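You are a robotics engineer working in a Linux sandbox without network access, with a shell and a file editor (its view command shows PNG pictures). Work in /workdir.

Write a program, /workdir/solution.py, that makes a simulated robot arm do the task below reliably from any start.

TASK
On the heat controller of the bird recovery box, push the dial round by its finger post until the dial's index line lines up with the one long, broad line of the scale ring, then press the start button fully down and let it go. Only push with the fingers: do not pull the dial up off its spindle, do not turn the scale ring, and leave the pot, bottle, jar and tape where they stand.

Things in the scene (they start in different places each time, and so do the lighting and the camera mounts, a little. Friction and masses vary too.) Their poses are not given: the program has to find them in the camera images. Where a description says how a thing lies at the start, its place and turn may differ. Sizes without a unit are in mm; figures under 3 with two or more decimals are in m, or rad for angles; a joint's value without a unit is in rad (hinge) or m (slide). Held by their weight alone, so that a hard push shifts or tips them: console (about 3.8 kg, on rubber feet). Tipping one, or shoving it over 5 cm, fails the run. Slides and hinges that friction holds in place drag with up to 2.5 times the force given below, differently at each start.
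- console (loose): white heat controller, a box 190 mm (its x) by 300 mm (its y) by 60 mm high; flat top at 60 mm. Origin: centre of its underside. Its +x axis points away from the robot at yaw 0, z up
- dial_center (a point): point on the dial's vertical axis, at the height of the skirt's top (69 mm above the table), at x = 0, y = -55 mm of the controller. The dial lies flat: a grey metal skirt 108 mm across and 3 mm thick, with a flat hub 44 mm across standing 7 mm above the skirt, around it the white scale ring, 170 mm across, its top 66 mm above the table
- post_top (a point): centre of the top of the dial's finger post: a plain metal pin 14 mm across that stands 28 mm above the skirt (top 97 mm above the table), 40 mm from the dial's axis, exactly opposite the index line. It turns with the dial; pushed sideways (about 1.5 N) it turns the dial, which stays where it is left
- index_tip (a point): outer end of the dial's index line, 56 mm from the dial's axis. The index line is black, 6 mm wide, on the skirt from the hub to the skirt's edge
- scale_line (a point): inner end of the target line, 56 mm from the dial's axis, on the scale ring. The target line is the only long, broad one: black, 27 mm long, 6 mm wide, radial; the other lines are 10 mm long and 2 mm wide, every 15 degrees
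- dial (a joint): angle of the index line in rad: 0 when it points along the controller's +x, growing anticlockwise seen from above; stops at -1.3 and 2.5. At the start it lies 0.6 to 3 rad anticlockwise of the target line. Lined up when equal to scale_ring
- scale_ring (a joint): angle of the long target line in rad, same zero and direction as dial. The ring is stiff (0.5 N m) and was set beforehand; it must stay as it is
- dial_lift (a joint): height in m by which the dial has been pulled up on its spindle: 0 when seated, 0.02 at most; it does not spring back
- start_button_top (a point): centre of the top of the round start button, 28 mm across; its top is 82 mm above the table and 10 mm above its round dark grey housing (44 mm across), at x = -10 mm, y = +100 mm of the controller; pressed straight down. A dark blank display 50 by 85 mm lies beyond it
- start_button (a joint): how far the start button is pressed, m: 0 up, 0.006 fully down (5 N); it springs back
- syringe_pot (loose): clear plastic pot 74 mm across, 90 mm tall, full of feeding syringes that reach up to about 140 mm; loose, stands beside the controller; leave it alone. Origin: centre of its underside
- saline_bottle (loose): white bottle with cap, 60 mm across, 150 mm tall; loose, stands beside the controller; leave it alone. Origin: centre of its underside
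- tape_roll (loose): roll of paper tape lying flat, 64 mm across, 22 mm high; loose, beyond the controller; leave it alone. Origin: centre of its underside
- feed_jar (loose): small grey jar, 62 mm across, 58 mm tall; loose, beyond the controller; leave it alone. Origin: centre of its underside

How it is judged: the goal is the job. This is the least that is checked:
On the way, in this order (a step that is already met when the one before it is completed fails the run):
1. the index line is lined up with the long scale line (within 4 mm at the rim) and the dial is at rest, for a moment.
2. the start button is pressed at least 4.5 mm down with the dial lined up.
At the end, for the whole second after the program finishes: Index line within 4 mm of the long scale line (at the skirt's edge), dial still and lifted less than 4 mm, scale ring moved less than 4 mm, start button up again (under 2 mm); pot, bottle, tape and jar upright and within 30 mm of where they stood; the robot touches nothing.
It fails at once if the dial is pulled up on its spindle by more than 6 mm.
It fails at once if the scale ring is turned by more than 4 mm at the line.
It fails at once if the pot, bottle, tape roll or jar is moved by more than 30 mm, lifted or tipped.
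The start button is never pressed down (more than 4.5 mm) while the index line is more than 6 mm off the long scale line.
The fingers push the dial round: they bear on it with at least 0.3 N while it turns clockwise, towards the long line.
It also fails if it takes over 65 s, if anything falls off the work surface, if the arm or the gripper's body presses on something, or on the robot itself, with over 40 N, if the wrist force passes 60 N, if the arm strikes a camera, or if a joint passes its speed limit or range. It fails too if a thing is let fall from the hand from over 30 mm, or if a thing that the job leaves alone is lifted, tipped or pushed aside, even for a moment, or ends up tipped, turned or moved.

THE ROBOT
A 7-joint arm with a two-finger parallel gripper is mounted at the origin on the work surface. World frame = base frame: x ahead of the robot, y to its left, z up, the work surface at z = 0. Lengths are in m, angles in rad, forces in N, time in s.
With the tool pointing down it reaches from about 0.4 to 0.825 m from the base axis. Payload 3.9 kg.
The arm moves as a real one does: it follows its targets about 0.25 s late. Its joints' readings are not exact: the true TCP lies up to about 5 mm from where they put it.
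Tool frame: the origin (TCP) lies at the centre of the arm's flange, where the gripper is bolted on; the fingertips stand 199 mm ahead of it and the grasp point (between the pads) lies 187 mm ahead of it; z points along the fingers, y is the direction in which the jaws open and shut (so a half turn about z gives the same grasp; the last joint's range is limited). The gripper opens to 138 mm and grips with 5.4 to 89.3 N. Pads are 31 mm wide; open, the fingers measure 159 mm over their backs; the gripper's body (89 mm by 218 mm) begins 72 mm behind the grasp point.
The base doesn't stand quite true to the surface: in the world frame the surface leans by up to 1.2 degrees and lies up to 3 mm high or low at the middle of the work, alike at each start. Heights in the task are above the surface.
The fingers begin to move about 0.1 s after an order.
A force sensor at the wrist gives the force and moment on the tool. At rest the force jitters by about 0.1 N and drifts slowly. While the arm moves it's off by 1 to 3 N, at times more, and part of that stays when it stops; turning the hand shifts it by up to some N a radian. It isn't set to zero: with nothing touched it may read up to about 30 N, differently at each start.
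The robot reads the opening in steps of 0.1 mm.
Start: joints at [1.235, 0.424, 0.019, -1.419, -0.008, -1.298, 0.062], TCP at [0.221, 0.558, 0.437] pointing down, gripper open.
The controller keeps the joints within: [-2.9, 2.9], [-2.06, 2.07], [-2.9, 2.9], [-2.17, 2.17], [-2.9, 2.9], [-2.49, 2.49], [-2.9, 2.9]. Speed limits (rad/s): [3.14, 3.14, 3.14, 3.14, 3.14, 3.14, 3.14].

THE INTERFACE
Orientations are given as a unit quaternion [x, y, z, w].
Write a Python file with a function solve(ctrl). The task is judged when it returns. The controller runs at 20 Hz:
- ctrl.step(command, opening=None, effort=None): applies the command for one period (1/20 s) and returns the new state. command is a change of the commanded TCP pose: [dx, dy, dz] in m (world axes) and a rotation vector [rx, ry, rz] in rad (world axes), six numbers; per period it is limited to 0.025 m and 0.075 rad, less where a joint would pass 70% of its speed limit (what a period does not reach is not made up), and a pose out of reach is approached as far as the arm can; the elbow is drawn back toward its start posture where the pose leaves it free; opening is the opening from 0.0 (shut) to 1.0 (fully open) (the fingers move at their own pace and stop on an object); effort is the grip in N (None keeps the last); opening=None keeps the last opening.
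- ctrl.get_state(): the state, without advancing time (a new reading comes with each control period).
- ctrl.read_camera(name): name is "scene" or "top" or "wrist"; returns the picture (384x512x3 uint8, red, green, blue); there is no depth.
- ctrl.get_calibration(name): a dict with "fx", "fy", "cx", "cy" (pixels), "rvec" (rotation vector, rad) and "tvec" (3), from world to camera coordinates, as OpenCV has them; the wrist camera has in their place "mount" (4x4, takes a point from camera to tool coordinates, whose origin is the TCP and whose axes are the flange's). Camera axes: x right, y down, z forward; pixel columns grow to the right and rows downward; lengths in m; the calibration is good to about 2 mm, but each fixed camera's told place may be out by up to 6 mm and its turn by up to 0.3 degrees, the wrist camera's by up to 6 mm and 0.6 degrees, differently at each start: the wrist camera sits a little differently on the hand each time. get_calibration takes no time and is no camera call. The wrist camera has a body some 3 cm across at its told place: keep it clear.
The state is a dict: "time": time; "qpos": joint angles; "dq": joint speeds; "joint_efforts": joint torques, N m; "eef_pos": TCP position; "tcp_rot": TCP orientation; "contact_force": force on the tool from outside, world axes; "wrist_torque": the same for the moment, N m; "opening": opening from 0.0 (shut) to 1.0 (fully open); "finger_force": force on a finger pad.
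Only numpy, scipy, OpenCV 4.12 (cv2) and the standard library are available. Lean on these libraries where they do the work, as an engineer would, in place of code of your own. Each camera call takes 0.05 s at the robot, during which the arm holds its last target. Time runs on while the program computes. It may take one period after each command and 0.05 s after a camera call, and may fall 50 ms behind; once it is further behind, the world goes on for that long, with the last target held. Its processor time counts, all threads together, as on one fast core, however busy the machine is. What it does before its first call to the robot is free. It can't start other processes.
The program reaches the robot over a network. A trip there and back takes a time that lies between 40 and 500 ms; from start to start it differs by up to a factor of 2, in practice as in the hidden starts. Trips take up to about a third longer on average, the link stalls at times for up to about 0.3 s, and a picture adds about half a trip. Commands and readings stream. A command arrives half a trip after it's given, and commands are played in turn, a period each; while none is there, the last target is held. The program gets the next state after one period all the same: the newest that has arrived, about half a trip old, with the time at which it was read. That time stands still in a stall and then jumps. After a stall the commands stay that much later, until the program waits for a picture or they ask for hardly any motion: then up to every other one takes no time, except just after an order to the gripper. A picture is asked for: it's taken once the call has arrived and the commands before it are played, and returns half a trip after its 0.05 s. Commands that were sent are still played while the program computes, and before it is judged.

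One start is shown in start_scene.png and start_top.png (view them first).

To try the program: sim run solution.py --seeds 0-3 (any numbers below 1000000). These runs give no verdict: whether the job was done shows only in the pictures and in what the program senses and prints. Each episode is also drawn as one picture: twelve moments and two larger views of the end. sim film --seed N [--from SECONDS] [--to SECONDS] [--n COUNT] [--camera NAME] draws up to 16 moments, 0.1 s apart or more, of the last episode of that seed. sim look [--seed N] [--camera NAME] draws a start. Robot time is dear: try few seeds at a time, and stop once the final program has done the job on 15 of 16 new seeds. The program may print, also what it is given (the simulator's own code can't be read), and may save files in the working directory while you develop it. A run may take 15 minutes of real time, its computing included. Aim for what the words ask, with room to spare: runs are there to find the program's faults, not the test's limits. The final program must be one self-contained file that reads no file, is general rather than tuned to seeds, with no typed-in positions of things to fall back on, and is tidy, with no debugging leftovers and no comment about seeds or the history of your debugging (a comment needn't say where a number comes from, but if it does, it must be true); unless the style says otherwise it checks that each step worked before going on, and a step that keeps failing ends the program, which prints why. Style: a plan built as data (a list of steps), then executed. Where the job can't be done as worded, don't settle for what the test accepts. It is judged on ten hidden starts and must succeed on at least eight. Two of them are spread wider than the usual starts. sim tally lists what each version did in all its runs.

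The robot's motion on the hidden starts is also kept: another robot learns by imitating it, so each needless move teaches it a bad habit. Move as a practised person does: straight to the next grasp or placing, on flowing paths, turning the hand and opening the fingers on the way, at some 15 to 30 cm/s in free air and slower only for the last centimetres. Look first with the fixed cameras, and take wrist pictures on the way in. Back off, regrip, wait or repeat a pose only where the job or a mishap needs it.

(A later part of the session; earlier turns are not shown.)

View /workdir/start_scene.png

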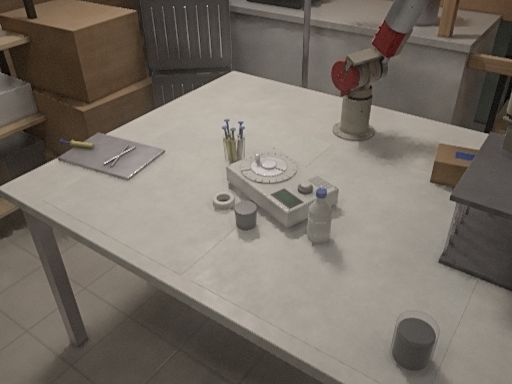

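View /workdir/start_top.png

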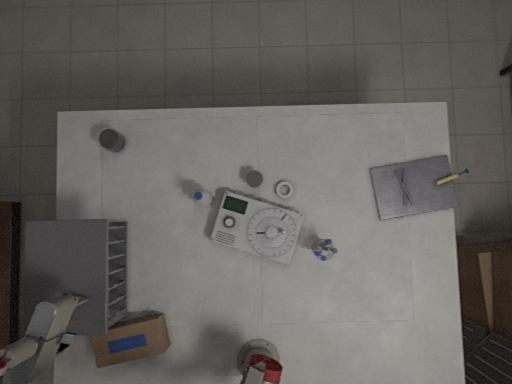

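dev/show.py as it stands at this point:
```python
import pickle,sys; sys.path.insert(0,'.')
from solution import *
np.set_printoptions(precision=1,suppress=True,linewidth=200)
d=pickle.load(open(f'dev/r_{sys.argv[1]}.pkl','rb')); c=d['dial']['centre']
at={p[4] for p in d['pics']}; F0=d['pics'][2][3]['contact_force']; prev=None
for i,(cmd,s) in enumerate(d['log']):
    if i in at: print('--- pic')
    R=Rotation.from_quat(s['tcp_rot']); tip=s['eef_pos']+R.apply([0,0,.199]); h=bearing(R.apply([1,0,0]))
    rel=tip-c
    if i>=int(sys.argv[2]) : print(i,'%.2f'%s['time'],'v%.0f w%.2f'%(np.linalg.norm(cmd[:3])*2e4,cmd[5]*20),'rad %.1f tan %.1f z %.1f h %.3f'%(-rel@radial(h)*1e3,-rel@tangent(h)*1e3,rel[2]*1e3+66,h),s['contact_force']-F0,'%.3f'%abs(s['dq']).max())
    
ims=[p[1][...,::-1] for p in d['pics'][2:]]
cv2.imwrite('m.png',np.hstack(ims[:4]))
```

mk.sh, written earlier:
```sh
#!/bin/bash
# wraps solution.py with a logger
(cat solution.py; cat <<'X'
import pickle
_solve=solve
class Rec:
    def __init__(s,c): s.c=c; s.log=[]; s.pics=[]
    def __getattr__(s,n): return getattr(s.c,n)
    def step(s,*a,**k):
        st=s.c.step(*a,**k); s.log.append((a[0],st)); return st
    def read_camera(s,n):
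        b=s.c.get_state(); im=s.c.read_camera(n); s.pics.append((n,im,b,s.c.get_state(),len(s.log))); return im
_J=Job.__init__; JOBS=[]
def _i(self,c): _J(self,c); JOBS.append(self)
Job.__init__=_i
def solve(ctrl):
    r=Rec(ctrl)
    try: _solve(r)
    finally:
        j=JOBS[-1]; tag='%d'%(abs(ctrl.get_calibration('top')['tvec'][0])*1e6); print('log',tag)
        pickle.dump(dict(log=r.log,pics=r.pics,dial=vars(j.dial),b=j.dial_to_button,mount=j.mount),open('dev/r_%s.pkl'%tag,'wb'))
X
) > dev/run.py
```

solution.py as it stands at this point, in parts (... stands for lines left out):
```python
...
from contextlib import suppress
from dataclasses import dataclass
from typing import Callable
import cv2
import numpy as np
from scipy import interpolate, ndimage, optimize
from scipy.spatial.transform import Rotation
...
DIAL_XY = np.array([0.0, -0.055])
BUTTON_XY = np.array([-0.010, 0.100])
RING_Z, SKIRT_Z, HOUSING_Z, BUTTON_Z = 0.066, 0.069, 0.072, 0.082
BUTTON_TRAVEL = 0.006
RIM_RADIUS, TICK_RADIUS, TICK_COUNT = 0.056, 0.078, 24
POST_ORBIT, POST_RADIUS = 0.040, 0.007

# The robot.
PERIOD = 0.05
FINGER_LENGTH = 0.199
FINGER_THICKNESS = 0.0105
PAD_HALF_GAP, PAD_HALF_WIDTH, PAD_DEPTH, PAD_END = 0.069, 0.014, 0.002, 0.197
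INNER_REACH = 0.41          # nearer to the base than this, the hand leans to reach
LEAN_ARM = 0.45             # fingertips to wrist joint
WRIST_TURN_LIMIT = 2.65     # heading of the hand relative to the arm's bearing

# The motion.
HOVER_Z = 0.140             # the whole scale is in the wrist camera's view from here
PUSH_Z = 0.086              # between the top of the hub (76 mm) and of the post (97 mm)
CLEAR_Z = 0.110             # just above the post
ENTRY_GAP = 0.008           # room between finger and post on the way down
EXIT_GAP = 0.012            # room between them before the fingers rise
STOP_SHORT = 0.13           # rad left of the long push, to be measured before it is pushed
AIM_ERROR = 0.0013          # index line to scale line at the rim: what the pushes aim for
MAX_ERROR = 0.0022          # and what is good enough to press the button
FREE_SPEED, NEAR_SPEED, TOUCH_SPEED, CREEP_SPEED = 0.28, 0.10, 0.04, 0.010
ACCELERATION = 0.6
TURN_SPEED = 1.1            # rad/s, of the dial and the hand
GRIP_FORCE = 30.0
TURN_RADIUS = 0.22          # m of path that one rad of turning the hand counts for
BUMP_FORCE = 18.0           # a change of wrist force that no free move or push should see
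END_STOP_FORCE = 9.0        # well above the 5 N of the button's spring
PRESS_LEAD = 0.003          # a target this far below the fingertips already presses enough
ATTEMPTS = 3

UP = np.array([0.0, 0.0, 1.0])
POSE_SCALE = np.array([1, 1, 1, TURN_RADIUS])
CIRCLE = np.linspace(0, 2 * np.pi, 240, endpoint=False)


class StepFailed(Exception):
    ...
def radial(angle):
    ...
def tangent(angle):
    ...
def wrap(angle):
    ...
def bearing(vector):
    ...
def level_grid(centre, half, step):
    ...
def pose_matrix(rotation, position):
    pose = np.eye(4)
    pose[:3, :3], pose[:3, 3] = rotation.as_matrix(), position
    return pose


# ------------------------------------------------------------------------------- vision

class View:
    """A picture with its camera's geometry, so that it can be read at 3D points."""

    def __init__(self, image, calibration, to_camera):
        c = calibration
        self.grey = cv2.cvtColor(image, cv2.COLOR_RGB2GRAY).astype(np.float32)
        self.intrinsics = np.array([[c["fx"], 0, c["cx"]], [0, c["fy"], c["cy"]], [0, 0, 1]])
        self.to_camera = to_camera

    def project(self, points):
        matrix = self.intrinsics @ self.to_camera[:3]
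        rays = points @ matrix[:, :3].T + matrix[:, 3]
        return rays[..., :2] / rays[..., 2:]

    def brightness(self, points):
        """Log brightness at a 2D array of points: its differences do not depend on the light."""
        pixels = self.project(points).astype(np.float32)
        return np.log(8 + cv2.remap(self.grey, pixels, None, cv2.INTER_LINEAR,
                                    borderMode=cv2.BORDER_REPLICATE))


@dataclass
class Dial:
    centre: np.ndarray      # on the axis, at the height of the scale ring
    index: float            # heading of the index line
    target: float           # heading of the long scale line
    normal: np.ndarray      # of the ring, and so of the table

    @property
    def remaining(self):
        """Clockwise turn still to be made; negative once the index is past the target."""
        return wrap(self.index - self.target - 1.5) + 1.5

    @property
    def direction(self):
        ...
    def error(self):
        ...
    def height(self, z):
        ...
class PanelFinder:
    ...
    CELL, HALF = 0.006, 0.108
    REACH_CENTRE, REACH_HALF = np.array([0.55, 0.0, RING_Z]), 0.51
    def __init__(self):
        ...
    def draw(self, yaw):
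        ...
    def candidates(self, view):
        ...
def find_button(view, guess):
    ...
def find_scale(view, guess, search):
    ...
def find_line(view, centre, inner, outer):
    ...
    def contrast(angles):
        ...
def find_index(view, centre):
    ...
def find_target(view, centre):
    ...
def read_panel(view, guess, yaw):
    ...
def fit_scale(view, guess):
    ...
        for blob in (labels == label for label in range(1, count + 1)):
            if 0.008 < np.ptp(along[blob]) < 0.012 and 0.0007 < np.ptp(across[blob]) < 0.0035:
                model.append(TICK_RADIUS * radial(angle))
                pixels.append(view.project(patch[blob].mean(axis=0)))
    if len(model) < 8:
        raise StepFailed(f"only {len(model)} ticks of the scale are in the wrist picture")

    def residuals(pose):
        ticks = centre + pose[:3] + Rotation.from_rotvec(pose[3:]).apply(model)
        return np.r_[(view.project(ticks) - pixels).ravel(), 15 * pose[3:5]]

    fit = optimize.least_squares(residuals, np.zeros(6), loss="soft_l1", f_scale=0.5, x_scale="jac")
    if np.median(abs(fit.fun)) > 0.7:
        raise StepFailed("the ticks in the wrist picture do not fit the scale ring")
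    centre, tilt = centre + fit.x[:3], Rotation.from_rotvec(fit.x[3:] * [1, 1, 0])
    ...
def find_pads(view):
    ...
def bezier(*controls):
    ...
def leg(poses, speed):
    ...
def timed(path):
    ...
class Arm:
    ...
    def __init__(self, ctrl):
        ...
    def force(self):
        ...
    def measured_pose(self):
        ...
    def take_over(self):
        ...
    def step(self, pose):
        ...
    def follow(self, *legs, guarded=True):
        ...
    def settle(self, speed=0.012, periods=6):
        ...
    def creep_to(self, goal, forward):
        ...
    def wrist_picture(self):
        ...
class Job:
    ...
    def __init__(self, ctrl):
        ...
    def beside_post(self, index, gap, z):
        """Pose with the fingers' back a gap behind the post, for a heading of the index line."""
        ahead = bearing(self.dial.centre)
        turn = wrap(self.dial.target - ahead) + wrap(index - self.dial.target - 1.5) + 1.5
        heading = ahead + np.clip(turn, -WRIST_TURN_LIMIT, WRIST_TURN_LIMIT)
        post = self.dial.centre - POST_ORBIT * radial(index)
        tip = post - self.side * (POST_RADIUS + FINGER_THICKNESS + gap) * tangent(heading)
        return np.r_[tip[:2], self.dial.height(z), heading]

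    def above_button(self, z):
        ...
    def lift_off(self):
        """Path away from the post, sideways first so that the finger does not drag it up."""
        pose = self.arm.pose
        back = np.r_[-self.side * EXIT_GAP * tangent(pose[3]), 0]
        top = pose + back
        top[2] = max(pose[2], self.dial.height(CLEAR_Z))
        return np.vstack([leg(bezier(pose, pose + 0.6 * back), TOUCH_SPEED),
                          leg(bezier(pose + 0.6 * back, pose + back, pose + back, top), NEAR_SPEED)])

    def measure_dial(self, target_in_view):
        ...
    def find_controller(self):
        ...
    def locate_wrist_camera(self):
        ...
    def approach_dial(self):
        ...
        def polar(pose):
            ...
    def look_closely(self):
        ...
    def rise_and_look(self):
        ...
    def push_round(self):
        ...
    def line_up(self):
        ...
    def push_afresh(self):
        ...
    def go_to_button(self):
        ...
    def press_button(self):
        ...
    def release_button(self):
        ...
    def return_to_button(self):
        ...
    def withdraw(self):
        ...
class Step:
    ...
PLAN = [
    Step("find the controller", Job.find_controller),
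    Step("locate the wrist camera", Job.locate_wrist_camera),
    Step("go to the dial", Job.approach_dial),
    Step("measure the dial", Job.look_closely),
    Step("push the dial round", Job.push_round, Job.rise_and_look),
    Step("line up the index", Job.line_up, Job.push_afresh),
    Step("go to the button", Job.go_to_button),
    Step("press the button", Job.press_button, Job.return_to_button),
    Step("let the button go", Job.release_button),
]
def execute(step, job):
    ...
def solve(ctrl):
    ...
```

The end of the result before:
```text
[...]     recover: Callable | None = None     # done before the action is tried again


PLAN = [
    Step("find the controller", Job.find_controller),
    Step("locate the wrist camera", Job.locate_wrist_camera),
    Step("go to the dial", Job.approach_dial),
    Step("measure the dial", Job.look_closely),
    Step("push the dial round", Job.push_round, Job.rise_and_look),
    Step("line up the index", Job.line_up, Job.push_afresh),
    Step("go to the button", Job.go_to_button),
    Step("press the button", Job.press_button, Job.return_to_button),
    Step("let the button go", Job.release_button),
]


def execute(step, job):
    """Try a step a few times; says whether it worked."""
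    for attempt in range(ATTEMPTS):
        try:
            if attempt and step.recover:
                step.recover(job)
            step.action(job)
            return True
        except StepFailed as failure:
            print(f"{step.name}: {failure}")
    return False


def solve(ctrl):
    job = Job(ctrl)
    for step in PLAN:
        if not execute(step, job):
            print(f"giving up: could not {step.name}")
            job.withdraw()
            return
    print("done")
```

```bash
cd /workdir; python3 - <<'E'
s=open('solution.py').read()
def rep(a,b,n=1):
    global s
    assert s.count(a)==n,(a,s.count(a)); s=s.replace(a,b)
rep('''    @property
    def remaining(self):
        """Clockwise turn still to be made; negative once the index is past the target."""
        return wrap(self.index - self.target - 1.5) + 1.5
''','''    def turn_from(self, index):
        """Clockwise turn from a heading to the target; negative a little past the target."""
        return wrap(index - self.target - np.pi / 2) + np.pi / 2

    @property
    def remaining(self):
        return self.turn_from(self.index)
''')
rep("wrap(index - self.dial.target - 1.5) + 1.5","self.dial.turn_from(index)")
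rep("# the whole scale is in the wrist camera's view from here","# from here the wrist camera takes in the scale ring")
rep('''        return np.vstack([leg(bezier(pose, pose + 0.6 * back), TOUCH_SPEED),
                          leg(bezier(pose + 0.6 * back, pose + back, pose + back, top), NEAR_SPEED)])''','''        clear, corner = pose + 0.6 * back, pose + back
        return np.vstack([leg(bezier(pose, clear), TOUCH_SPEED),
                          leg(bezier(clear, corner, corner, top), NEAR_SPEED)])''')
rep("PAD_HALF_GAP, PAD_HALF_WIDTH, PAD_DEPTH, PAD_END = 0.069, 0.014, 0.002, 0.197\n","PAD_HALF_GAP = 0.069\nPAD_HALF_WIDTH, PAD_DEPTH, PAD_END = 0.014, 0.002, 0.197    # the dark outline in the picture\n")
rep("    def residuals(pose):\n",'    def residuals(pose):\n        """Pixel errors of the ticks, and a light pull toward a level ring."""\n')
open('solution.py','w').write(s)
E
cat > dev/ends.py <<'E'
import sys,re,cv2,numpy as np
fs=re.findall(r'picture: (\S+)',open(sys.argv[1]).read())
T=[]
for f in fs:
    im=cv2.imread(f); T.append(np.hstack([im[675:1050,:600],cv2.resize(im[770:1020,770:1050],(420,375))]))
cv2.imwrite('m.png',np.vstack([np.hstack(T[i:i+2]) for i in range(0,len(T),2)]))
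E
sim run solution.py --seeds 2000-2007 | tee dev/f1.txt | grep -v drawn; python3 dev/ends.py dev/f1.txt
```

View /workdir/m.png

```text
seed 2000: ran (15.9 s, 0.16 s of it while the program computed)
  peaks (forces smoothed over 0.04 s; joint_speed as a share of its limit): {'wrist_N': 16.17, 'joint_speed': 0.33}
  printed:
    index line 0.4 mm from the long scale line
    button down on its end stop, with 9 N
    done
seed 2001: ran (16.53 s, 0.16 s of it while the program computed)
  peaks (forces smoothed over 0.04 s; joint_speed as a share of its limit): {'wrist_N': 21.09, 'joint_speed': 0.32}
  printed:
    index line 0.4 mm from the long scale line
    button down on its end stop, with 11 N
    done
seed 2002: ran (15.15 s, 0.16 s of it while the program computed)
  peaks (forces smoothed over 0.04 s; joint_speed as a share of its limit): {'wrist_N': 13.25, 'joint_speed': 0.33}
  printed:
    index line 0.6 mm from the long scale line
    button down on its end stop, with 9 N
    done
seed 2003: ran (15.09 s, 0.17 s of it while the program computed)
  peaks (forces smoothed over 0.04 s; joint_speed as a share of its limit): {'wrist_N': 14.86, 'joint_speed': 0.28}
  printed:
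    index line 0.1 mm from the long scale line
    button down on its end stop, with 9 N
    done
seed 2004: ran (15.76 s, 0.16 s of it while the program computed)
  peaks (forces smoothed over 0.04 s; joint_speed as a share of its limit): {'wrist_N': 15.31, 'joint_speed': 0.32}
  printed:
    index line 0.6 mm from the long scale line
    button down on its end stop, with 10 N
    done
seed 2005: ran (15.57 s, 0.14 s of it while the program computed)
  peaks (forces smoothed over 0.04 s; joint_speed as a share of its limit): {'wrist_N': 19.17, 'joint_speed': 0.33}
  printed:
    index line 1.6 mm from the long scale line
    button down on its end stop, with 9 N
    done
seed 2006: ran (16.93 s, 0.16 s of it while the program computed)
  peaks (forces smoothed over 0.04 s; joint_speed as a share of its limit): {'wrist_N': 15.61, 'joint_speed': 0.34}
  printed:
    index line 1.6 mm from the long scale line
    button down on its end stop, with 10 N
    done
seed 2007: ran (15.33 s, 0.16 s of it while the program computed)
  peaks (forces smoothed over 0.04 s; joint_speed as a share of its limit): {'wrist_N': 19.12, 'joint_speed': 0.34}
  printed:
    index line 0.7 mm from the long scale line
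    button down on its end stop, with 10 N
    done
8 run
```

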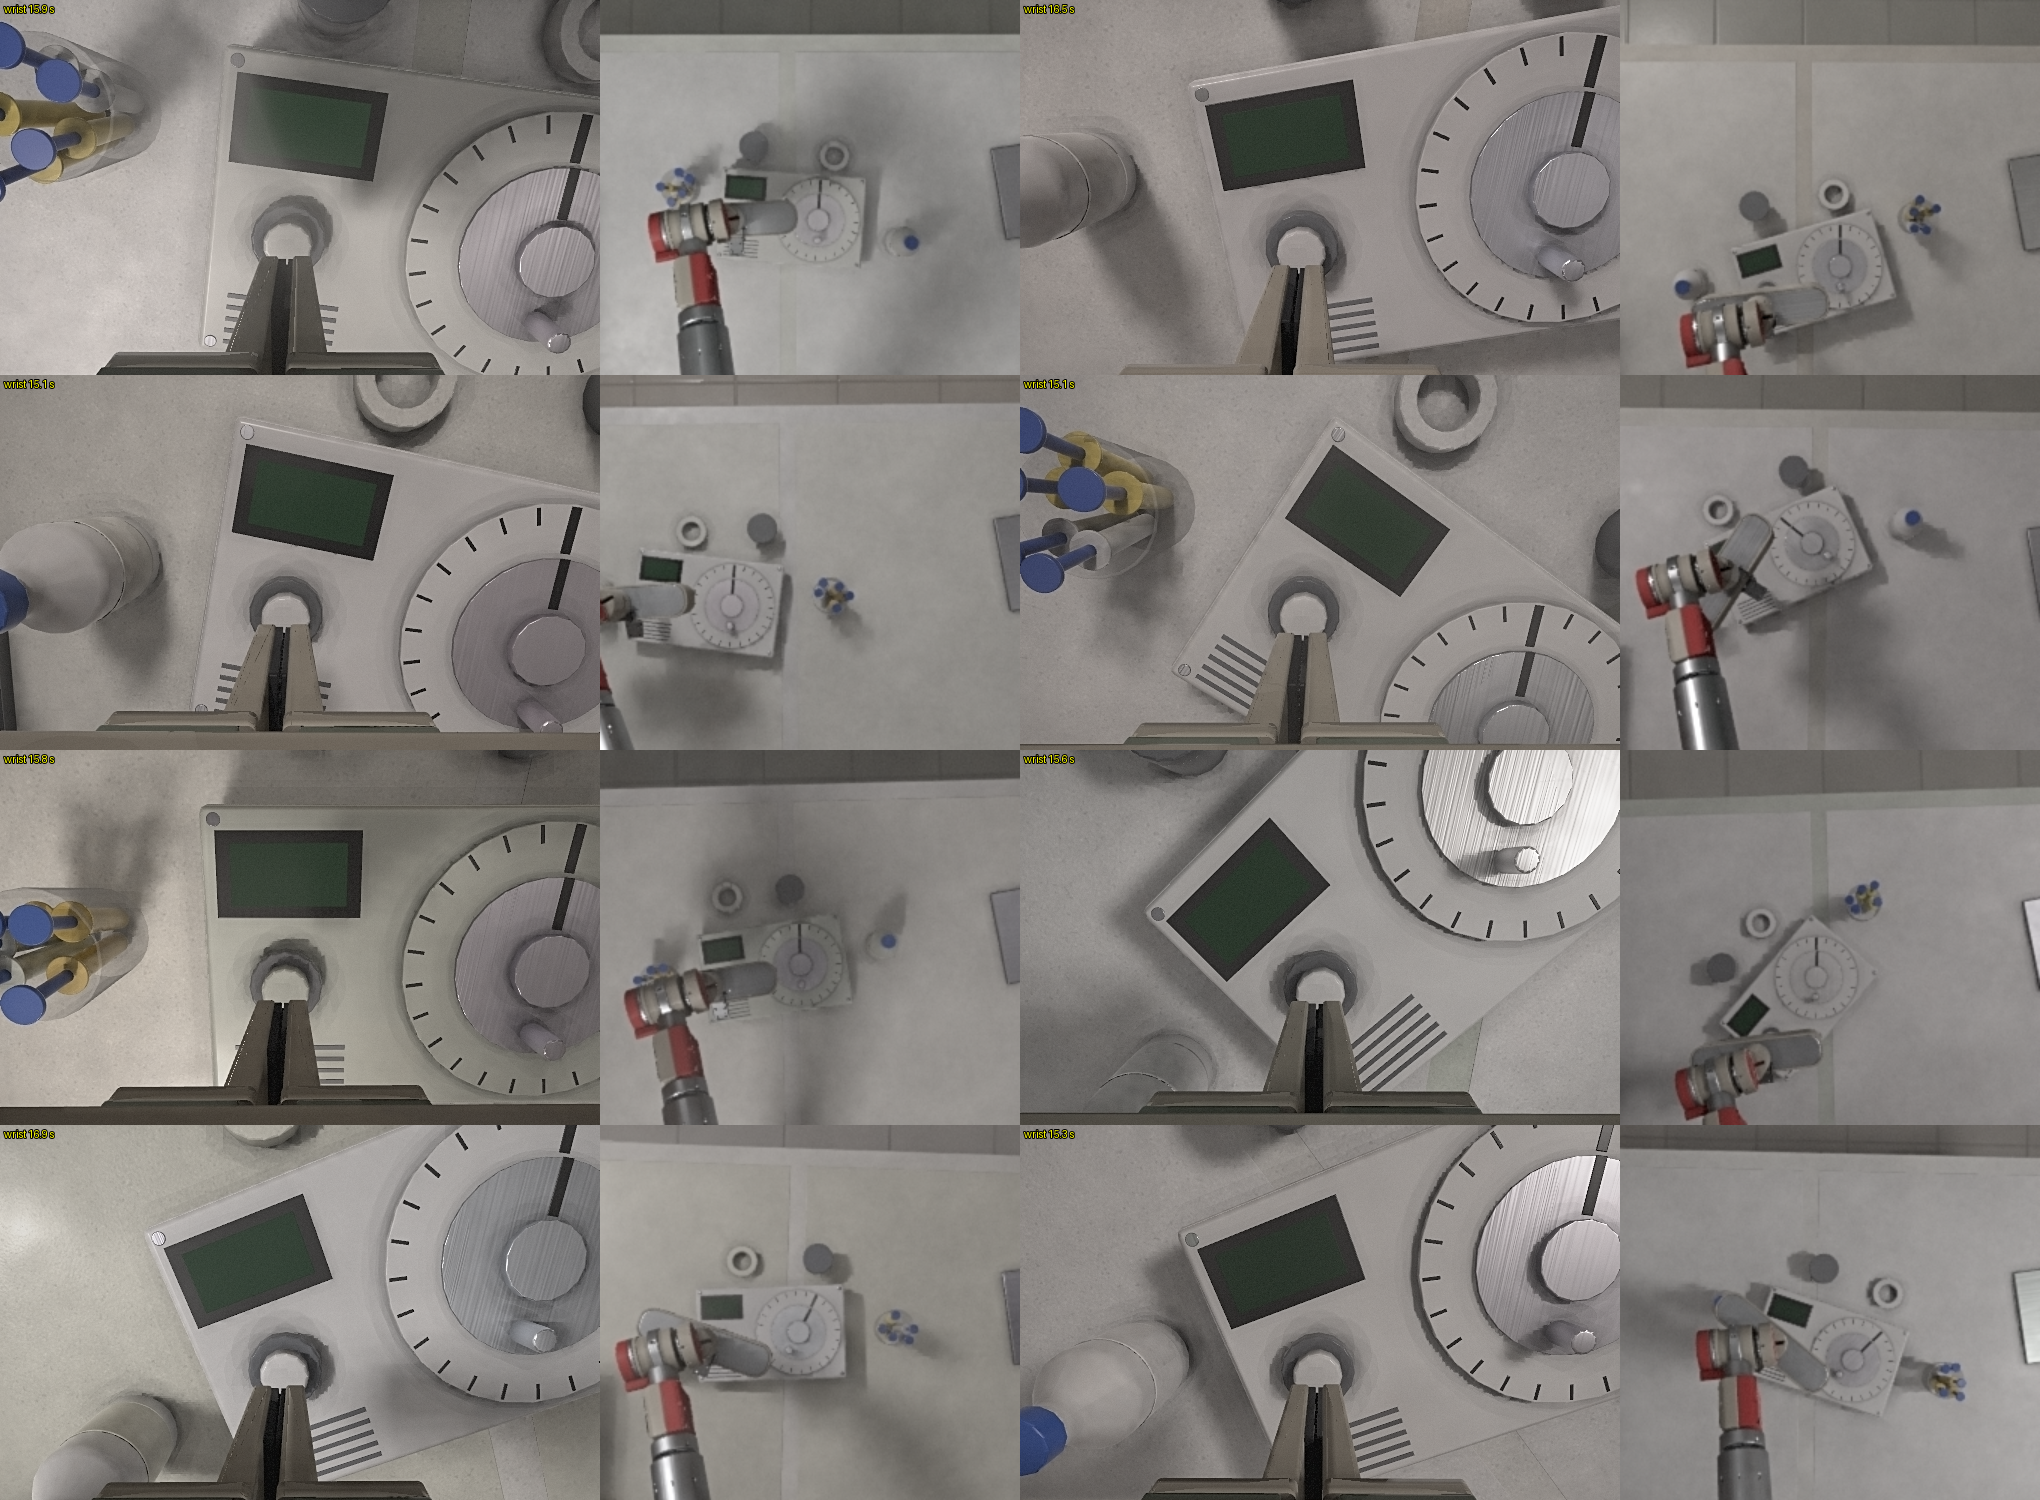

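```bash
cd /workdir; sim film --seed 2002 --from 11.4 --to 13.4 --n 6 --camera scene | tee dev/ff.txt; cp $(grep -o '/workdir/pics/\S*' dev/ff.txt | tail -1) m2.png; sim run solution.py --seeds 2008-2015 | tee dev/f2.txt | grep -v drawn; python3 dev/ends.py dev/f2.txt
```

View /workdir/m2.png

View /workdir/m.png

```text
picture: /workdir/pics/part_0_2002.png
seed 2008: ran (17.0 s, 0.21 s of it while the program computed)
  peaks (forces smoothed over 0.04 s; joint_speed as a share of its limit): {'wrist_N': 29.24, 'joint_speed': 0.34}
  printed:
    index line 1.3 mm from the long scale line
    button down on its end stop, with 14 N
    done
seed 2009: ran (15.67 s, 0.16 s of it while the program computed)
  peaks (forces smoothed over 0.04 s; joint_speed as a share of its limit): {'wrist_N': 16.36, 'joint_speed': 0.33}
  printed:
    index line 0.5 mm from the long scale line
    button down on its end stop, with 9 N
    done
seed 2010: ran (15.73 s, 0.16 s of it while the program computed)
  peaks (forces smoothed over 0.04 s; joint_speed as a share of its limit): {'wrist_N': 15.69, 'joint_speed': 0.32}
  printed:
    index line 0.4 mm from the long scale line
    button down on its end stop, with 9 N
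    done
seed 2011: ran (15.95 s, 0.21 s of it while the program computed)
  peaks (forces smoothed over 0.04 s; joint_speed as a share of its limit): {'wrist_N': 18.13, 'joint_speed': 0.34}
  printed:
    index line 0.3 mm from the long scale line
    button down on its end stop, with 9 N
    done
seed 2012: ran (15.96 s, 0.16 s of it while the program computed)
  peaks (forces smoothed over 0.04 s; joint_speed as a share of its limit): {'wrist_N': 14.34, 'joint_speed': 0.32}
  printed:
    index line 0.3 mm from the long scale line
    button down on its end stop, with 9 N
    done
seed 2013: ran (35.59 s, 0.16 s of it while the program computed)
  peaks (forces smoothed over 0.04 s; joint_speed as a share of its limit): {'wrist_N': 40.14, 'joint_speed': 0.39}
  printed:
    line up the index: a black line of the dial cannot be made out
    line up the index: the hand bumped into something
    line up the index: the hand bumped into something
    giving up: could not line up the index
seed 2014: ran (15.85 s, 0.16 s of it while the program computed)
  peaks (forces smoothed over 0.04 s; joint_speed as a share of its limit): {'wrist_N': 14.89, 'joint_speed': 0.31}
  printed:
    index line 0.7 mm from the long scale line
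    button down on its end stop, with 10 N
    done
seed 2015: ran (16.25 s, 0.21 s of it while the program computed)
  peaks (forces smoothed over 0.04 s; joint_speed as a share of its limit): {'wrist_N': 18.07, 'joint_speed': 0.34}
  printed:
    index line 0.2 mm from the long scale line
    button down on its end stop, with 10 N
    done
8 run
```

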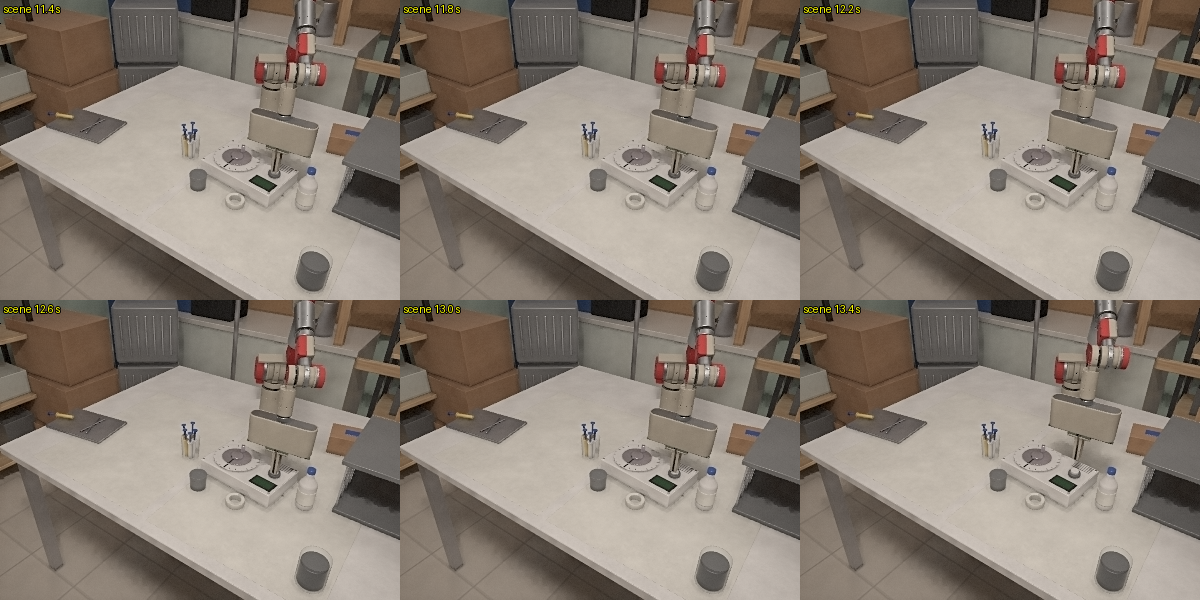

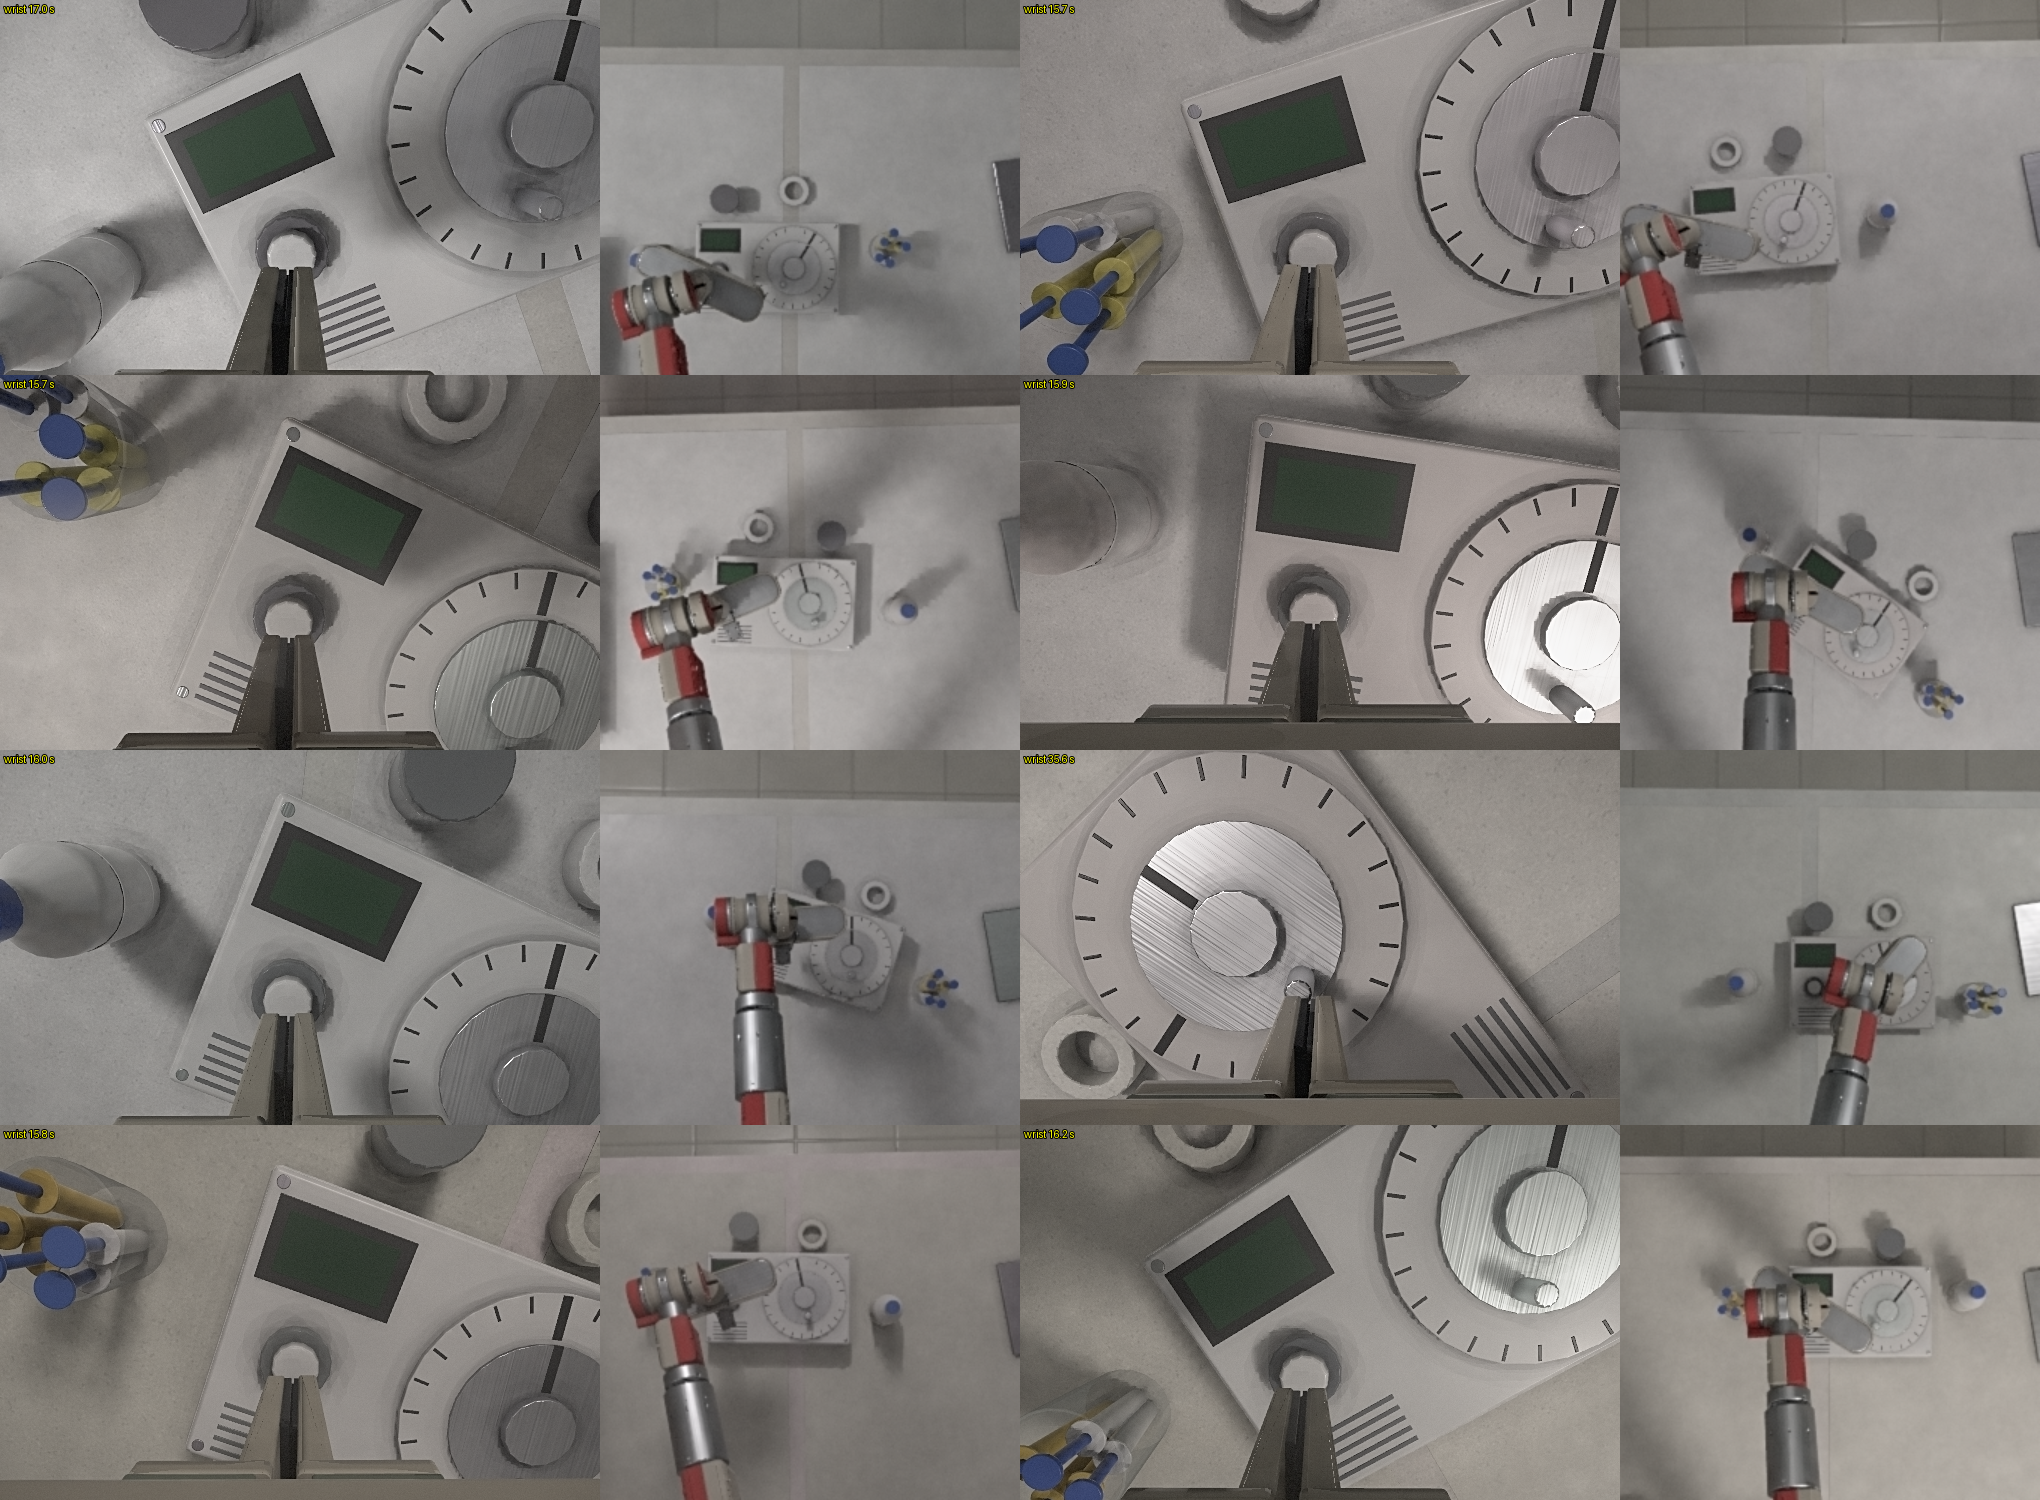

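```bash
cd /workdir; dev/mk.sh; sed -i 's/^ATTEMPTS = 3/ATTEMPTS = 1/' dev/run.py; sim run dev/run.py --seeds 2013,2008 | tee dev/last.txt; set -- $(grep -o 'log [0-9]*' dev/last.txt | cut -c5-); python3 dev/show.py $2 225 | awk 'NR%2==1'; python3 dev/show.py $1 1000
```

View /workdir/m.png

```text
seed 2013: ran (25.2 s, 0.22 s of it while the program computed)
  peaks (forces smoothed over 0.04 s; joint_speed as a share of its limit): {'wrist_N': 6.97, 'joint_speed': 0.31}
  printed:
    line up the index: a black line of the dial cannot be made out
    giving up: could not line up the index
    log 18536
seed 2008: ran (17.35 s, 0.22 s of it while the program computed)
  peaks (forces smoothed over 0.04 s; joint_speed as a share of its limit): {'wrist_N': 28.7, 'joint_speed': 0.34}
  printed:
    index line 1.6 mm from the long scale line
    button down on its end stop, with 12 N
    done
    log 13258
seed 2008 drawn, picture: /workdir/pics/film_39_2008.png
seed 2013 drawn, picture: /workdir/pics/film_39_2013.png
2 run
--- pic
--- pic
225 12.57 v280 w0.00 rad 43.0 tan 23.7 z 106.6 h -0.415 [-1.  -2.4 -0.6] 0.228
227 12.67 v262 w0.00 rad 42.9 tan 15.5 z 115.8 h -0.417 [-0.  -1.6  0.3] 0.362
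229 12.78 v208 w0.00 rad 44.8 tan 1.0 z 123.1 h -0.421 [-1.2 -2.6  0.3] 0.488
231 12.87 v148 w-0.00 rad 48.1 tan -18.7 z 127.1 h -0.421 [-1.2 -1.9  0.9] 0.545
233 12.97 v88 w0.00 rad 52.1 tan -45.6 z 130.1 h -0.420 [-0.1 -1.1  0.6] 0.549
235 13.07 v46 w0.00 rad 57.0 tan -71.4 z 128.3 h -0.419 [ 0.4 -0.8  1.5] 0.501
237 13.18 v40 w0.00 rad 62.8 tan -96.0 z 122.9 h -0.414 [ 0.5 -0.9  0.2] 0.399
239 13.26 v40 w0.00 rad 67.3 tan -115.0 z 116.3 h -0.407 [-1.3  2.6 -1.3] 0.342
241 13.37 v25 w0.00 rad 68.7 tan -127.0 z 105.9 h -0.408 [-0.4 -0.5 -0.3] 0.185
243 13.47 v3 w0.00 rad 69.6 tan -135.2 z 96.8 h -0.407 [ 0.1 -0.3  0.1] 0.152
245 13.57 v3 w0.00 rad 68.2 tan -139.3 z 91.6 h -0.409 [-0.9 -0.6  0.1] 0.133
247 13.68 v2 w0.00 rad 66.8 tan -141.8 z 85.9 h -0.412 [ 0.9 -0.5  0.1] 0.154
249 13.78 v2 w0.00 rad 68.6 tan -140.7 z 80.8 h -0.415 [ 0.1 -1.4  0.1] 0.093
251 13.88 v2 w0.00 rad 68.8 tan -140.4 z 78.0 h -0.415 [-0.3 -1.   3. ] 0.079
253 13.97 v3 w0.00 rad 69.2 tan -140.2 z 76.6 h -0.417 [ 0.9 -0.4  3.6] 0.072
255 14.07 v10 w0.00 rad 69.6 tan -139.8 z 75.4 h -0.420 [2.1 0.7 4.3] 0.092
257 14.18 v2 w0.00 rad 69.6 tan -139.7 z 74.5 h -0.419 [3.5 1.3 5. ] 0.060
259 14.27 v2 w0.00 rad 69.4 tan -139.7 z 74.3 h -0.418 [ 2.1  1.5 11.8] 0.056
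261 14.38 v20 w0.00 rad 69.4 tan -139.8 z 74.1 h -0.418 [ 0.1  1.3 18.8] 0.052
263 14.47 v75 w-0.00 rad 69.4 tan -139.8 z 73.9 h -0.418 [-0.7  1.7 24.6] 0.051
265 14.57 v135 w0.00 rad 69.4 tan -139.8 z 73.9 h -0.417 [-0.6  1.7 27.3] 0.048
267 14.67 v178 w0.00 rad 69.4 tan -139.8 z 73.8 h -0.417 [-0.6  1.7 28.9] 0.048
269 14.78 v146 w0.00 rad 69.4 tan -139.8 z 73.9 h -0.417 [-0.4  1.5 25.7] 0.047
271 14.88 v86 w0.00 rad 69.4 tan -139.7 z 74.3 h -0.418 [1.  0.6 9.8] 0.046
273 14.97 v28 w0.00 rad 71.3 tan -137.3 z 76.9 h -0.418 [ 2.9 -0.6  2.1] 0.254
275 15.07 v1 w0.00 rad 78.0 tan -130.4 z 86.5 h -0.419 [-1.8 -2.3 -1.2] 0.544
277 15.18 v0 w0.00 rad 76.3 tan -131.8 z 101.0 h -0.418 [-0.1 -1.   0.5] 0.215
279 15.28 v0 w0.00 rad 74.6 tan -133.6 z 114.2 h -0.418 [-0.1 -1.3  1. ] 0.285
281 15.38 v0 w0.00 rad 74.0 tan -134.5 z 125.0 h -0.416 [-1.4 -2.4  1.2] 0.171
283 15.46 v0 w0.00 rad 72.9 tan -135.8 z 130.8 h -0.416 [-0.5 -1.6  0.5] 0.087
285 15.57 v0 w0.00 rad 72.0 tan -136.8 z 134.9 h -0.415 [-0.5 -1.3  0.1] 0.050
287 15.68 v0 w0.00 rad 71.6 tan -137.3 z 136.6 h -0.415 [-0.5 -1.8  0.4] 0.048
289 15.78 v0 w0.00 rad 71.3 tan -137.6 z 137.4 h -0.414 [-0.5 -1.4  0.2] 0.047
--- pic
--- pic
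--- pic
--- pic
--- pic
```

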